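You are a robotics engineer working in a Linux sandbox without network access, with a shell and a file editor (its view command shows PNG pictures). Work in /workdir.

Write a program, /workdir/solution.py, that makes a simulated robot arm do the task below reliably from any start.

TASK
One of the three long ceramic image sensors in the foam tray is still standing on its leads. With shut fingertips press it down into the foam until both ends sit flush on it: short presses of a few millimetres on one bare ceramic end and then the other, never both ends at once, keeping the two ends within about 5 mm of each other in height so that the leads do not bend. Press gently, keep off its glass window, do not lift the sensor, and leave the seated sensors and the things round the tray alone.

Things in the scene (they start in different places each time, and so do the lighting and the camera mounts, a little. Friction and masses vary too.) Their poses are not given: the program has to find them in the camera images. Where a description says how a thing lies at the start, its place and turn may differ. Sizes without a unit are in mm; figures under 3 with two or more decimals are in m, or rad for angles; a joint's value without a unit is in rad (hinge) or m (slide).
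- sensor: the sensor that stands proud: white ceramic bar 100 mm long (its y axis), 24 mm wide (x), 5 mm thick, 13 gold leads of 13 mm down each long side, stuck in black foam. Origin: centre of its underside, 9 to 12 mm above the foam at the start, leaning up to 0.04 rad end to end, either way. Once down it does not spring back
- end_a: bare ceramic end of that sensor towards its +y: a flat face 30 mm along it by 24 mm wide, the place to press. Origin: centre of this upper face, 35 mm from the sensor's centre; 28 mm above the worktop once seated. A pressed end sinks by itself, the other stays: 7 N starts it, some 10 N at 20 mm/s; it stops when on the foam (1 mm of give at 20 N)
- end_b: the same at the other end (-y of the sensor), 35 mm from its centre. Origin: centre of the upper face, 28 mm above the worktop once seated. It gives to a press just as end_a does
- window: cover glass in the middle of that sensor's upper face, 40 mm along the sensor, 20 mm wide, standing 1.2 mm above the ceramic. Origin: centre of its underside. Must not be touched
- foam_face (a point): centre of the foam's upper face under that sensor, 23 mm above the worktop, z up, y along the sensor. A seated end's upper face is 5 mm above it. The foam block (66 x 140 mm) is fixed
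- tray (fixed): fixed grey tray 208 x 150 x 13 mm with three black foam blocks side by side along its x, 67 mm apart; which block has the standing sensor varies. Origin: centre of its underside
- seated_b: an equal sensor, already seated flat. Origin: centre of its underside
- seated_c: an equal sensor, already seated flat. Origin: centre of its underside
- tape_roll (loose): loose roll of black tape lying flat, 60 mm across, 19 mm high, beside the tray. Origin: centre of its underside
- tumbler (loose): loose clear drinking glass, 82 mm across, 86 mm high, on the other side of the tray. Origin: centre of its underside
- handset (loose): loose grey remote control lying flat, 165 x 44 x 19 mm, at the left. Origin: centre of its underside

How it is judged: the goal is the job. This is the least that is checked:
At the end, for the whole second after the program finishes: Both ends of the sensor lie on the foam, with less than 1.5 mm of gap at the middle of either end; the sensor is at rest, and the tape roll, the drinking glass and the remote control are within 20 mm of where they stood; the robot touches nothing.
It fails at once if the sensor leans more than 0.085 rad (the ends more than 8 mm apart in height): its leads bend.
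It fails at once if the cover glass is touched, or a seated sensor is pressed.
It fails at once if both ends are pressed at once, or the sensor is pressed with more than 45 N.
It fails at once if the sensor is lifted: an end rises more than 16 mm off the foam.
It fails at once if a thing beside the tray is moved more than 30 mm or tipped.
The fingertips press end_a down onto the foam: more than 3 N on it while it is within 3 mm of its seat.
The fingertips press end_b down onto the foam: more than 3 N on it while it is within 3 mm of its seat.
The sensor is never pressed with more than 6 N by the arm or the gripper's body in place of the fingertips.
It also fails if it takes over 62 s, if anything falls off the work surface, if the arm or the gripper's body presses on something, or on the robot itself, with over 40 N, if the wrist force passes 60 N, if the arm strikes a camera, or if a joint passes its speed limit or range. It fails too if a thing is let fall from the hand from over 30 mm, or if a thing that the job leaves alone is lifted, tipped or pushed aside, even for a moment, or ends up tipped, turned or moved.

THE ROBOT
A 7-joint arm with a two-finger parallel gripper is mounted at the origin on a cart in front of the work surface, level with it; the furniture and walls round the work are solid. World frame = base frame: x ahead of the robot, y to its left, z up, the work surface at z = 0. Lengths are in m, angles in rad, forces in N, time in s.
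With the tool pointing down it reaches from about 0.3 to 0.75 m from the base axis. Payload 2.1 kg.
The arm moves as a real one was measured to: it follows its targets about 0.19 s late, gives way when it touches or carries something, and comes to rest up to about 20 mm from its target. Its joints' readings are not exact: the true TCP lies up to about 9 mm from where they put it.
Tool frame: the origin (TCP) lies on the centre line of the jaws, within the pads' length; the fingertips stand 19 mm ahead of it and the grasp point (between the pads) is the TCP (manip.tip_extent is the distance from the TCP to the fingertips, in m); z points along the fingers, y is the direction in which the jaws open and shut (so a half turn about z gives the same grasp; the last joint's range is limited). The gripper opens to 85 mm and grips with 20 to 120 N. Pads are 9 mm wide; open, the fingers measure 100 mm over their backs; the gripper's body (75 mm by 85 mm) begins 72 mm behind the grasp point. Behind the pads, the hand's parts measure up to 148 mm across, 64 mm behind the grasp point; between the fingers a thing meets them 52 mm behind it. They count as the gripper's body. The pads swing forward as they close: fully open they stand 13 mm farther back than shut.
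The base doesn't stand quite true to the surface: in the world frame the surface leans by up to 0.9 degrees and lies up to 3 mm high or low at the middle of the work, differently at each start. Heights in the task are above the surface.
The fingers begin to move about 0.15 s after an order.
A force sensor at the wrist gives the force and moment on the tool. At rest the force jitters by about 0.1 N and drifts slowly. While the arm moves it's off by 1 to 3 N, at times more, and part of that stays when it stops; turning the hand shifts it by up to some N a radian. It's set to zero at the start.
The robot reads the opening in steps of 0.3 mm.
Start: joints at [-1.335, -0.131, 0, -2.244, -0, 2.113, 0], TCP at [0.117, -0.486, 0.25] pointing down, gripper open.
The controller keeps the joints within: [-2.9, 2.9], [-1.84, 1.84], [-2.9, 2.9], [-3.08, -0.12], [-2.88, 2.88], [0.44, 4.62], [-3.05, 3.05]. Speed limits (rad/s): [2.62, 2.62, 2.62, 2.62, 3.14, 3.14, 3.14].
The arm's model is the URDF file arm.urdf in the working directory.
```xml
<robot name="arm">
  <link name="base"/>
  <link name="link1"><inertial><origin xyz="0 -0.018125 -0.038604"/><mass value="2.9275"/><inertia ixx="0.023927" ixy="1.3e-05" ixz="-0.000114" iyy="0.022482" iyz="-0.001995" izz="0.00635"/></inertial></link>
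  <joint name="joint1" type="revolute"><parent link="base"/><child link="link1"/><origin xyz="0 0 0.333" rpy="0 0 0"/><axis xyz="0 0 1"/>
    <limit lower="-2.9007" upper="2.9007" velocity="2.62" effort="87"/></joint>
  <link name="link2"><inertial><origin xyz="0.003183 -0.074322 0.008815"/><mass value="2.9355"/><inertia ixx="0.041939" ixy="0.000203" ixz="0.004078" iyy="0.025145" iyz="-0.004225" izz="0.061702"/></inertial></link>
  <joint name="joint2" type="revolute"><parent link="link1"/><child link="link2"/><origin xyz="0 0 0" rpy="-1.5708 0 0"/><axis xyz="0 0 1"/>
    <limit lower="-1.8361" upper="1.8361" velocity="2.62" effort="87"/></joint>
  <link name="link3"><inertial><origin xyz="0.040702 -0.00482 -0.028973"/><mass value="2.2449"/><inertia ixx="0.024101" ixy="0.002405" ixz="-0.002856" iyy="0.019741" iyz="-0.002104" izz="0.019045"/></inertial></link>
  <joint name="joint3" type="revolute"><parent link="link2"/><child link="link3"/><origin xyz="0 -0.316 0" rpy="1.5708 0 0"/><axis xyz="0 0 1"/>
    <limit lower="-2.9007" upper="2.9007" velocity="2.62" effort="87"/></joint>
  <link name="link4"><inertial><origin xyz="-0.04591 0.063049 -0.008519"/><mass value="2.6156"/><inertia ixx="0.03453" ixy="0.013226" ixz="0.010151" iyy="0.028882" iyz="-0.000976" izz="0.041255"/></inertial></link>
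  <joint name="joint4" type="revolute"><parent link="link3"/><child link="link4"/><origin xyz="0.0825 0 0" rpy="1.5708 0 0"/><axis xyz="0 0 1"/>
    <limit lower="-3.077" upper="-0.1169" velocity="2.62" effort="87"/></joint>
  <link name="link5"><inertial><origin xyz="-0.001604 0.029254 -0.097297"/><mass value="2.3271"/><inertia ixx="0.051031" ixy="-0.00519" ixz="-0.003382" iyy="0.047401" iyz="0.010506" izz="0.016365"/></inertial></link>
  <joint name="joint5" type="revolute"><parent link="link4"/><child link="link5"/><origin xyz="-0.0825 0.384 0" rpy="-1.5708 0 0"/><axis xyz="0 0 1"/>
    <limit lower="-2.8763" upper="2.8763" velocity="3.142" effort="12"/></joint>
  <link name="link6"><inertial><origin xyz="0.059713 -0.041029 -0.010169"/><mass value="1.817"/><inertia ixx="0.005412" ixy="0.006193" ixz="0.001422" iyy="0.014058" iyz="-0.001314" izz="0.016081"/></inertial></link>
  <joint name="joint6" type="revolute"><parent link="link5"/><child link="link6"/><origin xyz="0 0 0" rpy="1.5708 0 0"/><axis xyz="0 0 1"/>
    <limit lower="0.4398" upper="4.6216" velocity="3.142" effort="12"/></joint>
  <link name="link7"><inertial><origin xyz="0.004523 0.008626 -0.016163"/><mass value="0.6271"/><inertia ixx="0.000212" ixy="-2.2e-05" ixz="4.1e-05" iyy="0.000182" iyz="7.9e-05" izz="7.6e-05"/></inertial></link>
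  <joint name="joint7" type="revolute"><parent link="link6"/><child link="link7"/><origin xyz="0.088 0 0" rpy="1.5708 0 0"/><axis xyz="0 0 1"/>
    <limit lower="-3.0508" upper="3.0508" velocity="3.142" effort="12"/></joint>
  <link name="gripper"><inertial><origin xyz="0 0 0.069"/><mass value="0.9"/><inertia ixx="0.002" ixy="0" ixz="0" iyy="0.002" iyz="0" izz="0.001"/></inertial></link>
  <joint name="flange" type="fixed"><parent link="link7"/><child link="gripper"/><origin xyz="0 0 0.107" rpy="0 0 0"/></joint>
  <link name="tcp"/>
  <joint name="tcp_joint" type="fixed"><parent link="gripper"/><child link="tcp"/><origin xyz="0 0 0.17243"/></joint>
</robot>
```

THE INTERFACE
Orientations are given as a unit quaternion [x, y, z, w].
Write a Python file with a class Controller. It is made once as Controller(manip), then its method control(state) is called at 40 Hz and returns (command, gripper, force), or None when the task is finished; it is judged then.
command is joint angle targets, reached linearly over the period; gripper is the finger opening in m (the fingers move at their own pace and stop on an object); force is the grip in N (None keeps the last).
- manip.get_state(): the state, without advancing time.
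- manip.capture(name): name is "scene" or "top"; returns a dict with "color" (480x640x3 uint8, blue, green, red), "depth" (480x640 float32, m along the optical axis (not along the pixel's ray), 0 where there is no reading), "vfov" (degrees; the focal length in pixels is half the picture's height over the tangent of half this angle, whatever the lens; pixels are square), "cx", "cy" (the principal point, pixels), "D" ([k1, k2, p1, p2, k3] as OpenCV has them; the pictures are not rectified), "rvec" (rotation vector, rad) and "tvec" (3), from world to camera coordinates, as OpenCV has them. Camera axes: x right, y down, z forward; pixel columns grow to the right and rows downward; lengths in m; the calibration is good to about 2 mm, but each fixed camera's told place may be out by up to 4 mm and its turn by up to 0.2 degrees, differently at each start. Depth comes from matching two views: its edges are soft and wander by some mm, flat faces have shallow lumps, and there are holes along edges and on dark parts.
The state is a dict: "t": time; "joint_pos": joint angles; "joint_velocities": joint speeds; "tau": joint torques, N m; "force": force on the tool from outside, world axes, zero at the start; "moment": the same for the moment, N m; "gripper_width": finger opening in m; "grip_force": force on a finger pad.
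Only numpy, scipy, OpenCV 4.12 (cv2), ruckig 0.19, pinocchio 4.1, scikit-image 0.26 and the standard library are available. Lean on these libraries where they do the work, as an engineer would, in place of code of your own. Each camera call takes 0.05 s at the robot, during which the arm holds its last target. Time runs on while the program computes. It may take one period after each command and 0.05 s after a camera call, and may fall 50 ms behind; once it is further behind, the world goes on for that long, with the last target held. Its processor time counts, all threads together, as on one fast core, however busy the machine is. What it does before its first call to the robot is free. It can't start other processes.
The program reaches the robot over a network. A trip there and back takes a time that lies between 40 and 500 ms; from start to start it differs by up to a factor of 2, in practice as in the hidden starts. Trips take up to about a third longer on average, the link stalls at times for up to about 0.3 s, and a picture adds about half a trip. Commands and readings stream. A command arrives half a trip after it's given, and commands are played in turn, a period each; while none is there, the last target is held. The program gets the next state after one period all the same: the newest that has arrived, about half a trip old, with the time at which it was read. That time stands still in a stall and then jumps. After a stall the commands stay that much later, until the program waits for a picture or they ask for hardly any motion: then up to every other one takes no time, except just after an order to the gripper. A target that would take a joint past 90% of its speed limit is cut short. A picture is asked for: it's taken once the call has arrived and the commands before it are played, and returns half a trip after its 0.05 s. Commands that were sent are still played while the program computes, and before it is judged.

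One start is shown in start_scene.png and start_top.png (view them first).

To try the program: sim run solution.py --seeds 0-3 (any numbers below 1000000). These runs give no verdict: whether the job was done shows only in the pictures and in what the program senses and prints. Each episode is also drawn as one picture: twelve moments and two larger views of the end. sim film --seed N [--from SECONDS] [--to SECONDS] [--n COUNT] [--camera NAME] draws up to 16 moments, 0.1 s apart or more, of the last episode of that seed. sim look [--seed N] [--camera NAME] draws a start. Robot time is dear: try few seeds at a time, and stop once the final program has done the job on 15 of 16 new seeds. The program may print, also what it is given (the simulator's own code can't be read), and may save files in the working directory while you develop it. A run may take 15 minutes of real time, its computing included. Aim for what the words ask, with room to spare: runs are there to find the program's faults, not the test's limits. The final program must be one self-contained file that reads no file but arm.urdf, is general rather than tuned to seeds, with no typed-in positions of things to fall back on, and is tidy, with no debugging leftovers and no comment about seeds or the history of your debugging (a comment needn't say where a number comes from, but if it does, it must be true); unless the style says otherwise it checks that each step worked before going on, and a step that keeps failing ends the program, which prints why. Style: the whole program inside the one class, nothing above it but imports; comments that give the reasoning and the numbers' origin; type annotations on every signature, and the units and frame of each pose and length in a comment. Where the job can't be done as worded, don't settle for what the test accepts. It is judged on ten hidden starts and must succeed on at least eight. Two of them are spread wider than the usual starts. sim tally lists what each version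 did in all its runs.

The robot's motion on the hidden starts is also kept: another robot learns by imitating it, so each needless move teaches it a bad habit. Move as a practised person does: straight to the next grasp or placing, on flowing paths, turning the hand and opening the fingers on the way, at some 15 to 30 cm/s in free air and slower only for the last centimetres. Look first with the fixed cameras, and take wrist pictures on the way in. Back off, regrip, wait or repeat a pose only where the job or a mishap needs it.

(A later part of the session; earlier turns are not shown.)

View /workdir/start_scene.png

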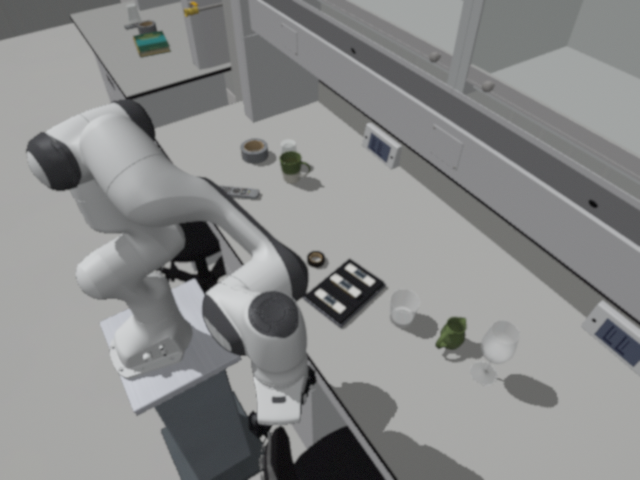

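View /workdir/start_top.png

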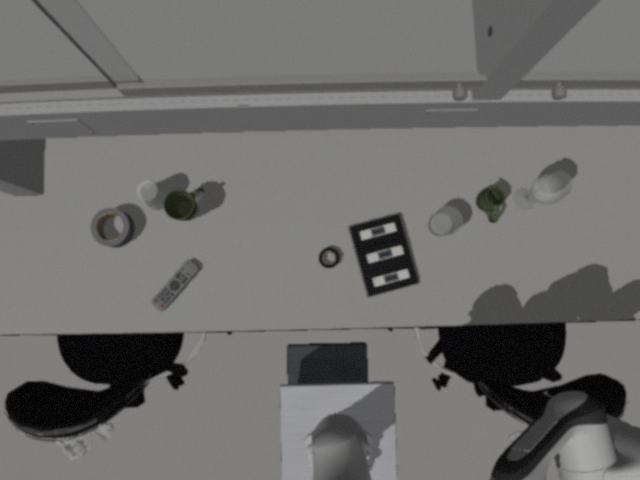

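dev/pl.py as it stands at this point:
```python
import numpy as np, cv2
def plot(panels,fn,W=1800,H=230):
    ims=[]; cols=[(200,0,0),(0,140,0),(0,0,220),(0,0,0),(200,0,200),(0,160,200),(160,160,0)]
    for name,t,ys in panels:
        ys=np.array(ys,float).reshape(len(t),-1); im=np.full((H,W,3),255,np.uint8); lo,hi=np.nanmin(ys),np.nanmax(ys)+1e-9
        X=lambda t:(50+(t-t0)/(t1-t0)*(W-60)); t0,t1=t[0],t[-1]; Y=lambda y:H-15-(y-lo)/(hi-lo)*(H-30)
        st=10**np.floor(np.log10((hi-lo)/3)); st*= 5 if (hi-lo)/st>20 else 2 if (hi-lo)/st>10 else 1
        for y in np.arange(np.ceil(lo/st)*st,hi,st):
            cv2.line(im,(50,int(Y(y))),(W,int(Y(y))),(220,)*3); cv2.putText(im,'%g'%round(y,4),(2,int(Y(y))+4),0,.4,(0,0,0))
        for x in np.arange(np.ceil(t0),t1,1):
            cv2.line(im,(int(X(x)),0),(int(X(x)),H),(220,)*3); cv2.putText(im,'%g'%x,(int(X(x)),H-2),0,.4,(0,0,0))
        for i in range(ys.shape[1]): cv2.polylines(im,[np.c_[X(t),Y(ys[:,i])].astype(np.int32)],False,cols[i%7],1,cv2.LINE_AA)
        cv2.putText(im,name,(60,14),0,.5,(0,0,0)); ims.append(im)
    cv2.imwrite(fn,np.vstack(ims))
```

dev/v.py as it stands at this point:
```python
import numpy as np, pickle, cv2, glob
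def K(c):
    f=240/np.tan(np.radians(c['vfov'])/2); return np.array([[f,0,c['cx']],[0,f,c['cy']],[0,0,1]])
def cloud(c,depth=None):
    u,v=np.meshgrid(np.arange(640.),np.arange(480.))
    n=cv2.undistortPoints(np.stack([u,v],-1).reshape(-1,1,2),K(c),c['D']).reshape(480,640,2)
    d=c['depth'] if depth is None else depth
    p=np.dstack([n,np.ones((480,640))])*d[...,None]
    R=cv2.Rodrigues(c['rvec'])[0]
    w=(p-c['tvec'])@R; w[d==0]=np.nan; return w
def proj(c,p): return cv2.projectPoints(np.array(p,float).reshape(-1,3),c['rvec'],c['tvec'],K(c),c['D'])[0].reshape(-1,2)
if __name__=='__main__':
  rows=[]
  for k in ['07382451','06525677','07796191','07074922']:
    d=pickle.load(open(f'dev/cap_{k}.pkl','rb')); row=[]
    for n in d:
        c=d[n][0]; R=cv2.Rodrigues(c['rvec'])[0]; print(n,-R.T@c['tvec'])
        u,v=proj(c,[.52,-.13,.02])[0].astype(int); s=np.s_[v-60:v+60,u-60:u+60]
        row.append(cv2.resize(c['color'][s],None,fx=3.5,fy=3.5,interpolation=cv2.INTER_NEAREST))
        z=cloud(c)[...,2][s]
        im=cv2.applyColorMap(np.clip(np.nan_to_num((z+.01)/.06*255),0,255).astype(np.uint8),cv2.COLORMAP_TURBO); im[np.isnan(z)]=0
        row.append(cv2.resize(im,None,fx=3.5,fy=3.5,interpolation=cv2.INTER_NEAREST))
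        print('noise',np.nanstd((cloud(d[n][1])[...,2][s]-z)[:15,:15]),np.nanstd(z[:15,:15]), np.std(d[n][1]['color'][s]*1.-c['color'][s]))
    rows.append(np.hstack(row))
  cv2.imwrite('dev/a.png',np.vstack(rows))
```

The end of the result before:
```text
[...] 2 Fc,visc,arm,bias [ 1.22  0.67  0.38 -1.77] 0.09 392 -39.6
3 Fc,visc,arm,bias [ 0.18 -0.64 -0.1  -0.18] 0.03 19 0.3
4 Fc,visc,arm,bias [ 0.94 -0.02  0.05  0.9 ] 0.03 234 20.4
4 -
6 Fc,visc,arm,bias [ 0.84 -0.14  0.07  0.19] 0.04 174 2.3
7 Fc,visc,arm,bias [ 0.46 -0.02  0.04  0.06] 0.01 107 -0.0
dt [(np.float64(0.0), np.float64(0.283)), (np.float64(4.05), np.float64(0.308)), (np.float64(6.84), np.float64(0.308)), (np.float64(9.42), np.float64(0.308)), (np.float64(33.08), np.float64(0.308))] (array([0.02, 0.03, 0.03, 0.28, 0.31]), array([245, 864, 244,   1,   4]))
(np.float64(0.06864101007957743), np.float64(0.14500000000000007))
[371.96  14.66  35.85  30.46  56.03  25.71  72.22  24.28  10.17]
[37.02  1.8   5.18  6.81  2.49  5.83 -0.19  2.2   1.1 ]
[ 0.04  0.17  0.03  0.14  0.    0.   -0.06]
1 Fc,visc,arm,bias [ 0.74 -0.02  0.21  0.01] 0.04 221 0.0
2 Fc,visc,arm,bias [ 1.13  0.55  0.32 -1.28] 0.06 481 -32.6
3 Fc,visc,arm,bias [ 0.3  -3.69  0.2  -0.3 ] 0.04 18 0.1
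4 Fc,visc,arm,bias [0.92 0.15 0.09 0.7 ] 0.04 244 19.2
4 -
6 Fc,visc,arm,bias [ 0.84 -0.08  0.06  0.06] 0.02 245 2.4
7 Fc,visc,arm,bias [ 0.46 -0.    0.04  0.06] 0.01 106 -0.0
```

```bash
cd /workdir; cat > solution.py <<'E'
from collections import deque
from typing import Any, Generator, Iterator, Optional

import cv2
import numpy as np
import pinocchio as pin
from scipy.interpolate import BPoly
from scipy.optimize import least_squares
from scipy.special import ndtr


class Controller:
    """Seats the standing sensor with short presses on its two ends in turn.

    The fixed cameras find the tray, the standing sensor and its lean. A look at
    the fingers above the first end ties the joint readings to the pictures.
    From then on the height of each end is known by touch.

    Units are m, rad, s and N. Frames:
      world   the base frame; "as read" is where the joint readings put a point
      tray    origin on the worktop under the tray's centre, y along the
              sensors, z normal to the worktop
      tool    origin at the TCP, z along the fingers; "tip" is the fingertips
    """

    class Failure(Exception):
        """A step did not work and the job cannot safely go on."""

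    DT = 0.025                      # s, control period
    UP = np.array([0.0, 0.0, 1.0])  # world z

    # Sizes from the task (m, tray frame).
    PITCH = 0.067                   # between sensors, along x
    FOAM_HALF = (0.100, 0.070)      # the three blocks together, x and y
    BAR_HALF = (0.012, 0.050)       # ceramic bar, x and y
    WINDOW_HALF = (0.010, 0.020)    # cover glass, x and y
    FOAM_Z = 0.023                  # upper face of the foam
    SEATED_Z = 0.028                # upper face of a seated sensor
    WINDOW_RISE = 0.0012            # glass above the ceramic
    USUAL_GAP = 0.0105              # middle of the 9 to 12 mm starting gap

    # Where to press (m, tray y): 2 mm outside the middle of each end, so that
    # the 9 mm wide tips lie wholly on the ceramic and 12.5 mm from the glass.
    PRESS_Y = np.array([-0.037, 0.037])
    # A press ends this far (m) below the other press point. That makes strokes
    # of 5 mm and leaves the extreme ends of the bar 3.4 mm apart in height.
    LEAD = 0.0025
    TOUCH_SPEED = 0.015             # m/s, the knock stays near the 7 N that start an end
    PRESS_SPEED = 0.007             # m/s, a 0.3 s stall of the link adds only 2 mm
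    TOUCH_FORCE = 2.5               # N, well above the sensor's noise at these speeds
    START_FORCE = 7.0               # N, starts an end (from the task)
    SEAT_FORCE = 14.0               # N, a free end would run at over 40 mm/s under this
    MAX_FORCE = 25.0                # N, never push on beyond this

    # The arm's servo, fitted to logged torques and rounded: a spring and damper
    # at the flange (N/m and N m/rad, N s/m and N m s/rad) and one at each joint.
    FLANGE_K = np.diag([400.0, 400.0, 400.0, 15.0, 15.0, 15.0])
    FLANGE_D = np.diag([37.0, 37.0, 37.0, 2.0, 2.0, 2.0])
    JOINT_K = np.diag([40.0, 30.0, 50.0, 25.0, 35.0, 25.0, 10.0])
    JOINT_D = np.diag([4.0, 6.0, 5.0, 5.0, 3.0, 2.0, 1.0])
    # From the same logs: dry friction (N m; joints 3 and 5 are never moved), the
    # share of gravity the servo leaves uncarried, and its dead time (s).
    FRICTION = np.array([0.74, 1.18, 0.0, 0.93, 0.0, 0.84, 0.46])
    ROTOR_INERTIA = np.array([0.2, 0.3, 0.0, 0.07, 0.0, 0.06, 0.04])  # kg m^2
    SAG = 0.04
    SERVO_DELAY = 0.09

    def __init__(self, manip: Any) -> None:
        cv2.setNumThreads(1)
        self.manip = manip
        self.model = pin.buildModelFromUrdf("arm.urdf")
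        self.flange_frame = self.model.getFrameId("gripper")
        tcp = self.model.frames[self.model.getFrameId("tcp")]
        placement = tcp.placement * pin.SE3(np.eye(3), manip.tip_extent * self.UP)
        self.tip_frame = self.model.addFrame(
            pin.Frame("tip", tcp.parentJoint, placement, pin.FrameType.OP_FRAME))
        self.data = self.model.createData()

        self.state = manip.get_state()
        self.readings = deque(maxlen=5)     # (time s, tip z m as read, upward force N)
        self.tip = self.tip_pose(self.state["joint_pos"]).translation  # m, world as read

        # The reference: the motion the arm should really make.
        self.q_ref = np.array(self.state["joint_pos"])      # rad
        self.speed_ref = np.zeros(7)                        # rad/s
        self.tip_ref = self.tip.copy()                      # m, world as read
        self.turn_ref = self.tip_pose(self.q_ref).rotation  # tool to world
        self.sliding = np.zeros(7)          # -1..1, the way each joint is to slide
        self.push = 0.0                     # N, downward force asked of the tip
        self.trim = np.zeros(3)             # m, world, learnt tracking correction
        self.past_refs = deque([self.tip_ref] * 40, maxlen=40)

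        self.trip = 0.0                     # s, network round trip
        self.stale = 0.0                    # s for which the readings have stood still
        self.backlog = 0.0                  # s by which stalls have delayed the commands
        self.steps = self.job()

    def control(self, state: dict) -> Optional[tuple[np.ndarray, float, float]]:
        """Returns joint targets (rad), the finger opening (m) and the grip (N)."""
        self.read(state)
        try:
            return next(self.steps), 0.0, 40.0
        except StopIteration:
            return None

    # ------------------------------------------------------------------ the job

    def job(self) -> Iterator[np.ndarray]:
        """Yields the joint targets (rad) of the whole job, one per period."""
        try:
            seats, gaps, scene_shift = self.survey()
        except self.Failure as why:
            print(f"Stopped before moving: {why}")
            return
        first = int(np.argmax(gaps))        # pressing the higher end levels the bar
        try:
            yield from self.approach(seats[first] + gaps[first] * self.UP, seats[1] - seats[0])
            seats = seats - self.finger_error(scene_shift)
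            yield from self.seat_sensor(seats, gaps, first)
            print("Both ends are seated.")
        except self.Failure as why:
            print(f"Stopped: {why}")
        yield from self.withdraw()

    def seat_sensor(self, seats: np.ndarray, gaps: np.ndarray, end: int) -> Iterator[np.ndarray]:
        """Presses the ends in turn, from `end` on, until the foam has stopped both.

        seats: the press points once seated (2 x 3, m, world as read).
        gaps: their heights above that (m), as the cameras saw them.
        """
        seated = [False, False]
        # 12 mm take six presses; ten leave room for some cut short.
        for count in range(10):
            # Before the first touch the height is only as good as the joint
            # readings and cameras; the second rests on the lean as seen.
            doubt = (0.012, 0.004, 0.002)[min(count, 2)]    # m
            spot = seats[end] + gaps[end] * self.UP
            yield from self.hop(spot + doubt * self.UP, 0.012 if count else 0.0)
            tare = yield from self.touch(spot, doubt + 0.003)
            if count == 0:
                seats[:, 2] += self.tip[2] - spot[2]
            before = self.tip[2] - seats[end, 2]

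            goal = max(gaps[1 - end], before - self.LEAD) - self.LEAD
            if count == 0:
                goal += 0.001               # the other end has not been felt yet
            elif goal < 0.0005:
                goal -= 0.0015              # the foam is due: let it end the press
            seated[end] = yield from self.press(seats[end, 2] + goal, seats[end, 2], tare)
            gaps[end] = (yield from self.release(tare)) - seats[end, 2]
            print(f"End {end}: {before * 1e3:.1f} -> {gaps[end] * 1e3:.1f} mm"
                  + (", on the foam" if seated[end] else ""))
            if all(seated):
                if abs(gaps[0] - gaps[1]) > 0.002:
                    raise self.Failure("both ends have stopped, but not level")
                return
            end = 1 - end
        raise self.Failure("the sensor is not seated after ten presses")

    # ------------------------------------------------------------------- seeing

    def survey(self) -> tuple[np.ndarray, np.ndarray, np.ndarray]:
        """Finds the standing sensor with both fixed cameras.

        Returns its press points once seated (2 x 3, m, world, the mean of the two
        cameras), their heights above that (m), and how far from this mean the
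        scene camera sees them (m, world).
        """
        for _ in range(3):
            start = self.manip.get_state()["t"]
            top, scene = self.manip.capture("top"), self.manip.capture("scene")
            # A picture takes 0.05 s and a trip and a half.
            self.trip = max(0.04, ((self.manip.get_state()["t"] - start) / 2 - 0.05) / 1.5)
            try:
                return self.locate(top, scene)
            except self.Failure as why:
                reason = str(why)
        raise self.Failure(reason)

    def locate(self, top: dict, scene: dict) -> tuple[np.ndarray, np.ndarray, np.ndarray]:
        """Works out what `survey` returns from one pair of pictures."""
        views = (top, scene)
        planes = [self.worktop(view) for view in views]
        place = self.find_tray(top, planes[0])

        # Depth is good enough to tell which bar stands 10 mm above the others.
        heights = np.mean([self.bar_heights(view, self.tray_pose(place, plane))
                           for view, plane in zip(views, planes)], axis=0)
        standing = int(np.argmax(heights))
        if not heights[standing] - np.median(heights) > 0.003:
            raise self.Failure("no sensor stands above the others")

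        # Its lumps hide the lean, but the slanting scene camera sees each end's
        # height as a shift against the seated bars.
        place, _ = self.fit_bars(top, planes[0], place, standing)
        scene_place, gaps = self.fit_bars(scene, planes[1], place, standing)
        points = np.array([[(standing - 1) * self.PITCH, y, self.SEATED_Z] for y in self.PRESS_Y])
        by_top = self.transform(self.tray_pose(place, planes[0]), points)
        by_scene = self.transform(self.tray_pose(scene_place, planes[1]), points)
        if np.abs(by_scene - by_top).max() > 0.02 or abs(gaps.mean() - self.USUAL_GAP) > 0.005:
            raise self.Failure("the two cameras disagree about the sensor")
        return (by_top + by_scene) / 2, gaps, (by_scene - by_top).mean(axis=0) / 2

    def worktop(self, view: dict) -> np.ndarray:
        """Returns (a, b, c) of the worktop z = a x + b y + c (m, world)."""
        points = self.cloud(view, np.mgrid[0:640:5, 0:480:5].reshape(2, -1).T)
        x, y, z = points.T
        points = points[(x > 0.3) & (x < 0.9) & (np.abs(y) < 0.5) & (np.abs(z) < 0.03)]
        if len(points) < 200:
            raise self.Failure("the worktop is not in view")
        terms = np.c_[points[:, :2], np.ones(len(points))]
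        flat = np.ones(len(points), bool)
        for band in (0.015, 0.010, 0.008, 0.008):   # m, closing in on the depth noise
            plane = np.linalg.lstsq(terms[flat], points[flat, 2], rcond=None)[0]
            flat = np.abs(terms @ plane - points[:, 2]) < band
        return plane

    def find_tray(self, view: dict, plane: np.ndarray) -> np.ndarray:
        """Searches the arm's reach for the six white ends on their dark foam.

        Returns the tray's rough place: x, y (m, world) and yaw (rad).
        """
        cell, half = 0.005, 25              # m per map cell; cells in half a template
        x, y = np.mgrid[0.2:0.95:cell, -0.6:0.6:cell]
        z = plane[0] * x + plane[1] * y + plane[2] + self.SEATED_Z
        pixels = self.project(view, np.dstack([x, y, z])).reshape(*x.shape, 2)
        overhead = cv2.remap(self.grey(view), pixels.astype(np.float32), None, cv2.INTER_LINEAR)
        dx, dy = np.mgrid[-half:half + 1, -half:half + 1] * cell
        best, place = 0.0, np.zeros(3)
        for yaw in np.radians(np.arange(-90, 90, 6)):
            across = np.abs(dx * np.cos(yaw) + dy * np.sin(yaw))
            along = np.abs(dy * np.cos(yaw) - dx * np.sin(yaw))
            foam = (across < self.FOAM_HALF[0]) & (along < self.FOAM_HALF[1])
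            local = np.dstack([np.minimum(across, np.abs(across - self.PITCH)), along])
            ends = (self.patch(local, self.BAR_HALF, cell / 2)
                    - self.patch(local, self.WINDOW_HALF, cell / 2))
            score = cv2.matchTemplate(overhead, ends.astype(np.float32), cv2.TM_CCOEFF_NORMED,
                                      mask=foam.astype(np.float32))
            score[~(np.abs(score) <= 1.0)] = 0.0    # blank parts of the map give 0 / 0
            _, peak, _, (column, row) = cv2.minMaxLoc(score)
            if peak > best:
                best, place = peak, np.array([x[row + half, 0], y[0, column + half], yaw])
        if best < 0.6:
            raise self.Failure("the tray is not in view")
        return place

    def bar_heights(self, view: dict, tray: pin.SE3) -> np.ndarray:
        """Returns the three bars' heights by depth (m, tray frame); tray: tray to world."""
        pixels = self.pixels_round(view, tray.translation, 0.13)
        x, y, z = self.transform(tray.inverse(), self.cloud(view, pixels)).T
        bars = [z[(np.abs(x - k * self.PITCH) < 0.009) & (np.abs(y) < 0.045)] for k in (-1, 0, 1)]
        if min(map(len, bars)) < 20:
            raise self.Failure("there is no depth on one of the sensors")
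        return np.array([np.median(bar) for bar in bars])

    def fit_bars(self, view: dict, plane: np.ndarray, place: np.ndarray,
                 standing: int) -> tuple[np.ndarray, np.ndarray]:
        """Fits a drawing of the three bars to the picture, to a fraction of a pixel.

        Returns the tray's place (x, y in m, world; yaw in rad) and the gaps (m)
        under the standing bar's press points, which only a slanting view can tell.
        """
        pixels = self.pixels_round(view, self.tray_pose(place, plane).translation, 0.15)
        eye, rays = self.rays(view, pixels)
        shades = self.grey(view)[pixels[:, 1], pixels[:, 0]]
        # m, the pictures are blurred by about a pixel.
        blur = 0.9 * np.linalg.norm(eye - np.r_[place[:2], 0.0]) / self.lens(view)[0, 0]

        def hits(guess: np.ndarray, used: np.ndarray, z: Any, slope: Any) -> np.ndarray:
            """Where the rays meet the planes z + slope * y (x, y in m, tray frame)."""
            tray = self.tray_pose(guess[:3], plane)
            origin, ways = tray.actInv(eye), rays[used] @ tray.rotation
            reach = (z + slope * origin[1] - origin[2]) / (ways[:, 2] - slope * ways[:, 1])
            return origin[:2] + reach[:, None] * ways[:, :2]

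        def misfit(guess: np.ndarray, used: np.ndarray, bar: np.ndarray) -> np.ndarray:
            """Grey levels left unexplained once each kind of face has its best shade."""
            gap, lean = guess[3] * (bar == standing), guess[4] * (bar == standing)
            centre = np.outer(bar - 1, [self.PITCH, 0.0])
            upper, lower, glass = (
                self.patch(hits(guess, used, z + gap, lean) - centre, half, blur)
                for z, half in ((self.SEATED_Z, self.BAR_HALF), (self.FOAM_Z, self.BAR_HALF),
                                (self.SEATED_Z + self.WINDOW_RISE, self.WINDOW_HALF)))
            faces = np.c_[np.ones(len(bar)), upper, np.maximum(lower - upper, 0.0), glass]
            return faces @ np.linalg.lstsq(faces, shades[used], rcond=None)[0] - shades[used]

        guess = np.r_[place, self.USUAL_GAP, 0.0]
        for _ in range(2):
            # Use only pixels with foam behind them: the worktop is as pale as ceramic.
            on_foam = hits(guess, np.ones(len(rays), bool), self.FOAM_Z, 0.0)
            used = np.all(np.abs(on_foam) < np.subtract(self.FOAM_HALF, 0.007), axis=1)
            bar = np.round(on_foam[used, 0] / self.PITCH) + 1
            guess = least_squares(misfit, guess, args=(used, bar), loss="soft_l1", f_scale=8.0,
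                                  x_scale=[1e-3, 1e-3, 1e-2, 1e-3, 2e-2], ftol=1e-4, max_nfev=20).x
        return guess[:3], guess[3] + np.clip(guess[4], -0.04, 0.04) * self.PRESS_Y

    def finger_error(self, scene_shift: np.ndarray) -> np.ndarray:
        """Returns where the fingers are seen less where they are read (m, world, level).

        The scene camera sees fingers and sensor alike, so taking off scene_shift
        (m, world) cancels its own error.
        """
        errors = []
        for _ in range(5):
            view = self.manip.capture("scene")
            self.backlog = 0.0              # a picture waits for all commands to be played
            tool = self.tip_pose(self.manip.get_state()["joint_pos"])
            pixels = self.pixels_round(view, tool.translation, 0.08)
            points = self.transform(tool.inverse(), self.cloud(view, pixels))
            # The slim stretch of the fingers, 15 to 50 mm behind their tips.
            points = points[(np.abs(points[:, 2] + 0.0325) < 0.0175)
                            & (np.hypot(points[:, 0], points[:, 1]) < 0.03)]
            if len(points) < 15:
                continue
            away = (tool.translation - self.rays(view, pixels[:1])[0]) * [1.0, 1.0, 0.0]
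            # The camera sees the fingers' near side, about 5 mm before their axis.
            errors.append(tool.rotation[:, :2] @ np.median(points[:, :2], axis=0)
                          + 0.005 * away / np.linalg.norm(away) - scene_shift)
            if len(errors) == 2:            # depth edges wander, so average two pictures
                return np.mean(errors, axis=0) * [1.0, 1.0, 0.0]
        raise self.Failure("the scene camera does not see the fingers")

    def tray_pose(self, place: np.ndarray, plane: np.ndarray) -> pin.SE3:
        """Tray to world, for a place (x, y in m, world; yaw in rad) on the worktop."""
        tilt = pin.exp3(np.array([plane[1], -plane[0], 0.0]))
        origin = np.r_[place[:2], plane[:2] @ place[:2] + plane[2]]
        return pin.SE3(tilt @ pin.exp3(place[2] * self.UP), origin)

    def pixels_round(self, view: dict, centre: np.ndarray, radius: float) -> np.ndarray:
        """Pixels (column, row) of the square that covers a ball (m, world)."""
        depth = (cv2.Rodrigues(view["rvec"])[0] @ centre + view["tvec"])[2]
        half = radius * self.lens(view)[0, 0] / depth
        middle = self.project(view, centre)[0]
        low, high = np.clip([middle - half, middle + half], 0, [639, 479]).astype(int)
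        return np.mgrid[low[0]:high[0] + 1, low[1]:high[1] + 1].reshape(2, -1).T

    def rays(self, view: dict, pixels: np.ndarray) -> tuple[np.ndarray, np.ndarray]:
        """The camera's place (m, world) and the pixels' rays (world, per m of depth)."""
        to_camera = cv2.Rodrigues(view["rvec"])[0]
        ideal = cv2.undistortPoints(np.ascontiguousarray(pixels, float)[:, None],
                                    self.lens(view), view["D"])[:, 0]
        return -to_camera.T @ view["tvec"], np.c_[ideal, np.ones(len(ideal))] @ to_camera

    def cloud(self, view: dict, pixels: np.ndarray) -> np.ndarray:
        """Points (m, world) of those pixels that have a depth."""
        eye, rays = self.rays(view, pixels)
        depth = view["depth"][pixels[:, 1], pixels[:, 0]]
        return (eye + rays * depth[:, None])[depth > 0]

    def project(self, view: dict, points: np.ndarray) -> np.ndarray:
        """Pixels (column, row) of points (m, world)."""
        return cv2.projectPoints(points.reshape(-1, 3), view["rvec"], view["tvec"],
                                 self.lens(view), view["D"])[0][:, 0]

    @staticmethod
    def lens(view: dict) -> np.ndarray:
        """The camera matrix (pixels)."""
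        focal = view["depth"].shape[0] / 2 / np.tan(np.radians(view["vfov"]) / 2)
        return np.array([[focal, 0.0, view["cx"]], [0.0, focal, view["cy"]], [0.0, 0.0, 1.0]])

    @staticmethod
    def grey(view: dict) -> np.ndarray:
        """The blue channel, in which the gold leads are nearly as dark as the foam."""
        return view["color"][:, :, 0].astype(np.float32)

    @staticmethod
    def patch(points: np.ndarray, half: tuple[float, float], blur: float) -> np.ndarray:
        """How much (0..1) a blurred rectangle covers points given from its centre (all m)."""
        return ndtr((np.array(half) - np.abs(points)) / blur).prod(axis=-1)

    @staticmethod
    def transform(pose: pin.SE3, points: np.ndarray) -> np.ndarray:
        """Carries rows of points (m) from the pose's own frame to its parent frame."""
        return points @ pose.rotation.T + pose.translation

    # ------------------------------------------------------------------- moving

    def approach(self, spot: np.ndarray, along: np.ndarray) -> Iterator[np.ndarray]:
        """Sweeps to 45 mm above spot (m, world), turning and shutting the hand on the way.

        along: the bar's direction (world). The jaws go across it, which puts the
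        tips' narrow side along it; of the two such turns the nearer is taken.
        """
        x_axis = np.r_[along[:2], 0.0] / np.linalg.norm(along[:2])
        x_axis *= np.copysign(1.0, x_axis @ self.turn_ref[:, 0])
        first_turn = self.turn_ref
        turn = pin.log3(np.c_[x_axis, np.cross(x_axis, self.UP), -self.UP] @ first_turn.T)
        # The curve stays near the starting height until close to the tray, far
        # above the drinking glass, and comes down on the spot from overhead.
        start, goal = self.tip_ref, spot + 0.045 * self.UP
        corner = np.r_[goal[:2], start[2]]
        curve = BPoly(np.array([start, (start + 2 * corner) / 3, corner, goal])[:, None], [0, 1])
        knots = np.linspace(0.0, 1.0, 2000)
        length = np.r_[0.0, np.cumsum(np.linalg.norm(np.diff(curve(knots), axis=0), axis=1))]
        for phase in self.phases(length[-1] / 0.21):    # 0.21 m/s on average
            done = self.cruise(phase)
            self.turn_ref = pin.exp3(done * turn) @ first_turn
            yield self.command(curve(np.interp(done * length[-1], length, knots)))
            if np.linalg.norm(self.state["force"]) > 15.0:
                raise self.Failure("the hand met something on its way to the tray")
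        if self.state["gripper_width"] > 0.003:
            raise self.Failure("the fingers did not shut")

    def hop(self, goal: np.ndarray, arch: float) -> Iterator[np.ndarray]:
        """Carries the tip over an arch (m high) to goal (m, world as read).

        It rises before it moves across and arrives sinking at the touching speed.
        """
        start, duration = self.tip_ref, 0.9 if arch else 0.6
        level = BPoly.from_derivatives(
            [0, 1], [[start[2], 0, 0], [goal[2], -self.TOUCH_SPEED * duration, 0]])
        for phase in self.phases(duration):
            tip = start + (goal - start) * self.ease((phase - 0.1) / 0.85)
            tip[2] = level(phase) + arch * self.ease(min(phase, 1 - phase) / 0.4)
            yield self.command(tip)

    def touch(self, spot: np.ndarray, beyond: float) -> Generator[np.ndarray, None, float]:
        """Sinks on to spot (m, world as read), at most `beyond` (m) past it.

        Returns the upward force (N) that the wrist read in free air.
        """
        free = deque([force for _, _, force in self.readings], maxlen=16)
        while self.readings[-1][2] - np.median(free) < self.TOUCH_FORCE or self.sink_speed(2) > 0.008:
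            if self.tip[2] < spot[2] - beyond or self.tip_ref[2] < spot[2] - beyond - 0.015:
                raise self.Failure("the fingertips did not find the end of the sensor")
            if not self.stale:
                free.append(self.readings[-1][2])
            self.learn_trim()
            yield self.command(self.tip_ref - self.step(self.TOUCH_SPEED) * self.UP)
        if np.linalg.norm((self.tip - spot)[:2]) > 0.006:
            raise self.Failure("the fingertips landed away from the place to press")
        return float(np.median(free))

    def press(self, floor: float, seat: float, tare: float) -> Generator[np.ndarray, None, bool]:
        """Presses the touched end down to floor, and tells whether the foam stopped it first.

        floor, seat: tip heights (m, world as read); tare: free-air force (N).
        """
        # The reference has run on past the surface, which already presses a little.
        wanted = self.START_FORCE - self.FLANGE_K[2, 2] * (self.tip[2] - self.tip_ref[2])
        for _ in self.phases(6.0):
            speed = max(self.sink_speed(4), 0.0)
            force = np.mean([reading[2] for reading in self.readings]) - tare
            # What is decided now acts only after the commands already on their way.
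            if self.tip[2] - speed * (self.delay() + 0.04) <= floor:
                return False
            if force > self.SEAT_FORCE and speed < 0.003 and self.tip[2] < seat + 0.003:
                return True
            if force > self.MAX_FORCE:
                break
            if force > 10.0 and speed < 0.003:
                wanted += self.step(8.0)    # N/s: it has stopped, so firm up without delay
            self.push = min(wanted, self.push + self.step(30.0))
            yield self.command(self.tip_ref - self.step(self.PRESS_SPEED) * self.UP)
        raise self.Failure("an end is stuck above the foam")

    def release(self, tare: float) -> Generator[np.ndarray, None, float]:
        """Takes the load off, for under a held target the sprung arm would press on.

        Returns the height (m, world as read) at which the end has stopped.
        """
        lowest = self.tip[2]
        self.push = 0.0
        self.rebase(np.r_[self.tip_ref[:2], lowest])
        for _ in self.phases(1.5):
            yield self.command(self.tip_ref + self.step(0.01) * self.UP)
            lowest = min(lowest, self.tip[2])
            if self.readings[-1][2] - tare < self.TOUCH_FORCE:
                return lowest
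        raise self.Failure("the load did not come off the sensor")

    def withdraw(self) -> Iterator[np.ndarray]:
        """Lifts the tip 50 mm, clear of everything."""
        self.push = 0.0
        start = self.tip_ref
        for phase in self.phases(0.6):
            yield self.command(start + 0.05 * self.ease(phase) * self.UP)

    def phases(self, duration: float) -> np.ndarray:
        """The share of a duration (s) that has passed after each of its periods."""
        return np.linspace(0.0, 1.0, round(duration / self.DT) + 1)[1:]

    def step(self, rate: float) -> float:
        """One period's worth of a rate (per s); none while the link has stalled."""
        return rate * self.DT if self.stale < 1.5 * self.DT else 0.0

    @staticmethod
    def ease(phase: float) -> float:
        """Minimum-jerk progress from 0 to 1."""
        phase = min(max(phase, 0.0), 1.0)
        return phase ** 3 * (10 - 15 * phase + 6 * phase ** 2)

    @staticmethod
    def cruise(phase: float) -> float:
        """Progress from 0 to 1 at an even pace, reached and left over a quarter of the time."""
        return float(BPoly.from_derivatives(
            [0, 0.25, 0.75, 1],
            [[0, 0, 0], [1 / 6, 4 / 3, 0], [5 / 6, 4 / 3, 0], [1, 0, 0]])(phase))

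    # ------------------------------------------------------- sensing and servoing

    def read(self, state: dict) -> None:
        """Takes in a state and keeps count of the link's stalls."""
        self.stale = self.stale + self.DT if state["t"] <= self.state["t"] else 0.0
        self.backlog = max(self.backlog, self.stale)
        self.state = state
        if not self.stale:
            self.tip = self.tip_pose(state["joint_pos"]).translation
            self.readings.append((state["t"], self.tip[2], state["force"][2]))

    def sink_speed(self, count: int) -> float:
        """The tip's downward speed (m/s) over the last `count` readings."""
        (then, high, _), (now, low, _) = self.readings[-count], self.readings[-1]
        return (high - low) / (now - then)

    def delay(self) -> float:
        """Time (s) from the newest reading until a command given now takes effect."""
        return self.SERVO_DELAY + self.trip + self.backlog

    def learn_trim(self) -> None:
        """Integrates the level tracking error, once the tip should have arrived."""
        due = self.past_refs[-min(round(self.delay() / self.DT), len(self.past_refs))]
        if np.linalg.norm((due - self.tip_ref)[:2]) < 0.0005:
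            error = (self.tip_ref - self.tip) * [1.0, 1.0, 0.0]
            self.trim = np.clip(self.trim + self.step(2.0) * error, -0.01, 0.01)

    def tip_pose(self, q: np.ndarray) -> pin.SE3:
        """Tip to world (m) for joint angles (rad); its axes are the tool's."""
        pin.framesForwardKinematics(self.model, self.data, np.asarray(q))
        return self.data.oMf[self.tip_frame].copy()

    def jacobian(self, q: np.ndarray, frame: int) -> np.ndarray:
        """A frame's Jacobian in world axes at joint angles (rad)."""
        return pin.computeFrameJacobian(self.model, self.data, q, frame, pin.LOCAL_WORLD_ALIGNED)

    def rebase(self, tip: np.ndarray) -> None:
        """Puts the reference at a nearby tip place (m, world as read) by inverse kinematics.

        With the tool upright joints 3 and 5 can stay at zero, so they are left out.
        """
        q, moved = self.q_ref.copy(), [0, 1, 3, 5, 6]
        for _ in range(3):
            pose = self.tip_pose(q)
            error = np.r_[tip - pose.translation, pin.log3(self.turn_ref @ pose.rotation.T)]
            q[moved] += np.linalg.lstsq(self.jacobian(q, self.tip_frame)[:, moved], error,
                                        rcond=None)[0]
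        self.q_ref, self.tip_ref = q, tip

    def command(self, tip: np.ndarray) -> np.ndarray:
        """Joint targets (rad) that take the tip to a place (m, world as read) in one period.

        The servo is a soft spring, so the target is set ahead of the reference by
        the stretch that supplies damping, inertia, friction, sag and the push.
        """
        last_q, last_speed = self.q_ref, self.speed_ref
        self.rebase(tip)
        self.past_refs.append(tip)
        q = self.q_ref
        self.speed_ref = speed = (q - last_q) / self.DT
        acceleration = (speed - last_speed) / self.DT
        self.sliding += 0.6 * (np.tanh(speed / 0.004) - self.sliding)

        flange = self.jacobian(q, self.flange_frame)
        at_tip = self.jacobian(q, self.tip_frame)
        stiffness = flange.T @ self.FLANGE_K @ flange + self.JOINT_K
        damping = flange.T @ self.FLANGE_D @ flange + self.JOINT_D
        carried = (1 - self.SAG) * pin.computeGeneralizedGravity(self.model, self.data, q)
        torque = (pin.rnea(self.model, self.data, q, speed, acceleration) - carried
                  + self.ROTOR_INERTIA * acceleration + damping @ speed
                  + self.FRICTION * self.sliding - self.push * at_tip[2])
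        return q + np.linalg.solve(stiffness, torque) + np.linalg.pinv(at_tip)[:, :3] @ self.trim
E
cat > dev/mk.sh <<'E'
# builds a logging copy of the solution
cat solution.py > dev/logged.py
cat >> dev/logged.py <<'F'

import pickle
Base=Controller
class Spy:
    def __init__(s,m): s.m=m; s.caps=[]; s.tip_extent=m.tip_extent
    def get_state(s): return s.m.get_state()
    def capture(s,n):
        c=s.m.capture(n); s.caps.append((n,c,s.m.get_state())); return c
class Controller(Base):
    def __init__(s,m):
        s.log=[]; s.ev=[]; super().__init__(Spy(m))
    def survey(s):
        r=super().survey(); print('survey',[(x*1e3).round(1).tolist() for x in r],round(s.trip,3)); s.ev.append(('survey',[x.copy() for x in r])); return r
    def finger_error(s,a):
        r=super().finger_error(a); print('finger',(r*1e3).round(1)); s.ev.append(('finger',r)); return r
    def touch(s,spot,*a):
        r=yield from super().touch(spot,*a); s.ev.append(('touch',s.state['t'],s.tip.copy(),spot.copy())); print('   touch t=%.1f'%s.state['t'],((s.tip-spot)*1e3).round(1),'backlog',round(s.backlog,2)); return r
    def control(s,st):
        r=super().control(st)
        if r is None:
            key='%08d'%(int(abs(s.manip.caps[0][1]['tvec'][0])*1e8)%10**8); print(key)
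            pickle.dump((s.log,s.manip.caps,s.ev),open(f'/workdir/dev/r_{key}.pkl','wb'))
        else: s.log.append(dict(st,cmd=r[0],p=s.tip.copy(),pc=s.tip_ref.copy(),push=s.push,backlog=s.backlog))
        return r
F
E
cat > dev/off.py <<'E'
import sys,pickle,time; sys.path[:0]=['dev','.']
import numpy as np, pinocchio as pin
from pl import plot
from solution import Controller
class Sim:
    tip_extent=.019
    def __init__(s,seed,stalls=0):
        r=s.r=np.random.default_rng(seed); s.M=pin.buildModelFromUrdf('arm.urdf'); s.D=s.M.createData()
        s.q=np.array([-1.335,-.128,0,-2.244,0,2.113,0]); s.v=np.zeros(7); s.t=0; s.F=0; s.cmd=s.q.copy(); s.hist=[s.q.copy()]*34
        s.fc=np.array([.74,1.18,1.1,.93,.8,.84,.46])*r.uniform(.9,1.1,7); s.F0=r.uniform(5.5,8.5); s.sag=r.uniform(.03,.05)
        a=r.uniform(-.5,.5); s.ey=np.array([-np.sin(a),np.cos(a),0]); s.c=np.array([r.uniform(.48,.7),r.uniform(-.1,.1),.028])
        s.h=r.uniform(.009,.012)+np.array([-1,1])*r.uniform(-.0015,.0015); s.lean=0; s.Fm=0; s.clear=1
    def get_state(s): return dict(t=s.t,joint_pos=s.q+s.r.normal(0,1e-5,7),force=np.array([0,0,s.F])+s.r.normal(0,.25,3),gripper_width=0)
    def step(s,c):
        M,D=s.M,s.D; dt=.0025; C=Controller
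        for i in range(10):
            s.hist.append(s.cmd+(c-s.cmd)*(i+1)/10); u=s.hist.pop(0)
            J=pin.computeFrameJacobian(M,D,s.q,M.getFrameId('gripper'),pin.LOCAL_WORLD_ALIGNED); Jt=pin.computeFrameJacobian(M,D,s.q,M.getFrameId('tcp'),pin.LOCAL_WORLD_ALIGNED)
            pin.framesForwardKinematics(M,D,s.q); p=D.oMf[M.getFrameId('tcp')].act(np.array([0,0,.019]))-s.c
            e=int(p@s.ey>0); s.F=max(0,(s.h[e]-p[2])*3e4)
            if abs(p@s.ey)<.029: s.clear=min(s.clear,p[2]-np.interp(p@s.ey,[-.037,.037],s.h)-.0012)
            s.h[e]-=dt*max(0,s.F-s.F0-max(0,-s.h[e])*2e4)/150
            tau=(J.T@C.FLANGE_K@J+C.JOINT_K)@(u-s.q)-(J.T@C.FLANGE_D@J+C.JOINT_D)@s.v+Jt[2]*s.F+(1-s.sag)*pin.computeGeneralizedGravity(M,D,s.q)
            tau=tau-pin.rnea(M,D,s.q,s.v,0*s.v); H=pin.crba(M,D,s.q)+np.diag([.2,.25,.2,.1,.07,.06,.04]); b=H@s.v+tau*dt; v=s.v.copy()
            for it in range(8):
                for j in range(7):
                    x=b[j]-H[j]@v+H[j,j]*v[j]; v[j]=np.sign(x)*max(0,abs(x)-s.fc[j]*dt)/H[j,j]
            s.v=v; s.q=s.q+v*dt; s.lean=max(s.lean,abs(s.h[0]-s.h[1])); s.Fm=max(s.Fm,s.F)
        s.cmd=c; s.t+=.025
class C(Controller):
    def survey(s):
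        m=s.manip; s.trip=.07; return m.c+np.outer(s.PRESS_Y,m.ey)+[0,0,m.r.normal(0,.003)],m.h+m.r.normal(0,.0005,2),np.zeros(3)
    def finger_error(s,a): return np.zeros(3)
def run(seed,rate=0):
    m=Sim(seed); c=C(m); S=[m.get_state()]*2; Q=[m.q.copy()]*2; L=[]; stall=0; st=S[0]
    while True:
        if not stall and m.r.random()<rate/40: stall=m.r.integers(4,13)
        if not stall: st=S[-2]
        r=c.control(st)
        if r is None: break
        Q.append(r[0]); L.append((m.t,*((c.tip-m.c)*1e3),*((c.tip_ref-m.c)*1e3),m.F,c.push,*(m.h*1e3),len(Q)-3,c.backlog*40))
        if stall: stall-=1; m.step(m.cmd)
        else:
            if len(Q)>3 and abs(Q[0]-m.cmd).max()<1e-4: Q.pop(0)
            m.step(Q.pop(0))
    print(f'seed {seed} T {m.t:.1f} F0 {m.F0:.1f} maxlean {m.lean*1e3:.1f} F {m.Fm:.1f} clear {m.clear*1e3:.1f} h',(m.h*1e3).round(1)); return np.array(L)
if __name__=='__main__':
    P=[]
    for sd in range(int(sys.argv[1]),int(sys.argv[2])):
        L=run(sd,float(sys.argv[3])); L=L[L[:,0]>3.3]; t=L[:,0]
        P+=[('z',t,np.clip(L[:,[3,6,9,10]],-10,30)),('xy',t,L[:,[1,2,4,5]]),('F',t,L[:,[7,8,11,12]])]
    plot(P[:6],'dev/a.png')
E
python3 dev/off.py 0 5 0
cat > dev/tl.py <<'E'
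import sys; sys.path[:0]=['dev','.']
from off import *
c=Controller(Sim(0))
for k in ['07382451','06525677','07796191','07074922']:
    d=pickle.load(open(f'dev/cap_{k}.pkl','rb'))
    for i in range(2):
        t=time.process_time(); r=c.locate(d['top'][i],d['scene'][i]); print([(x*1e3).round(1).tolist() for x in r],round(time.process_time()-t,2))
E
OMP_NUM_THREADS=1 python3 dev/tl.py
```

View /workdir/dev/a.png

```text
[[[588.0, -46.6, 32.9], [616.0, 21.9, 33.5]], [9.9, 10.2], [-2.3, -0.3, 1.1]] 0.29
[[[588.0, -46.6, 32.9], [616.0, 21.9, 33.5]], [9.9, 10.1], [-2.3, -0.3, 1.0]] 0.31
[[[514.7, 26.9, 26.1], [488.6, 96.1, 26.6]], [8.8, 10.3], [2.9, -1.2, 0.7]] 0.32
[[[514.6, 26.8, 26.1], [488.5, 96.0, 26.6]], [8.9, 10.4], [2.9, -1.3, 0.9]] 0.3
[[[600.3, -8.1, 24.1], [623.9, 62.0, 25.0]], [9.9, 10.1], [-2.2, 3.2, 2.1]] 0.29
[[[600.3, -8.1, 24.2], [623.9, 62.0, 25.1]], [9.8, 10.1], [-2.3, 3.2, 2.1]] 0.28
[[[689.5, -128.9, 26.7], [684.3, -55.0, 26.7]], [10.6, 12.5], [1.3, 2.6, -2.9]] 0.28
[[[689.4, -128.9, 26.9], [684.2, -55.1, 26.9]], [10.6, 12.5], [1.2, 2.5, -2.8]] 0.27
Traceback (most recent call last):
  File "/workdir/dev/off.py", line 50, in <module>
    L=run(sd,float(sys.argv[3])); L=L[L[:,0]>3.3]; t=L[:,0]
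  File "/workdir/dev/off.py", line 39, in run
    r=c.control(st)
  File "/workdir/solution.py", line 102, in control
    return next(self.steps), 0.0, 40.0
           ~~~~^^^^^^^^^^^^
  File "/workdir/solution.py", line 119, in job
    yield from self.seat_sensor(seats, gaps, first)
  File "/workdir/solution.py", line 139, in seat_sensor
    tare = yield from self.touch(spot, doubt + 0.003)
           ^^^^^^^^^^^^^^^^^^^^^^^^^^^^^^^^^^^^^^^^^^
  File "/workdir/solution.py", line 423, in touch
    while self.readings[-1][2] - np.median(free) < self.TOUCH_FORCE or self.sink_speed(2) > 0.008:
          ~~~~~~~~~~~~~^^^^
IndexError: deque index out of range
```

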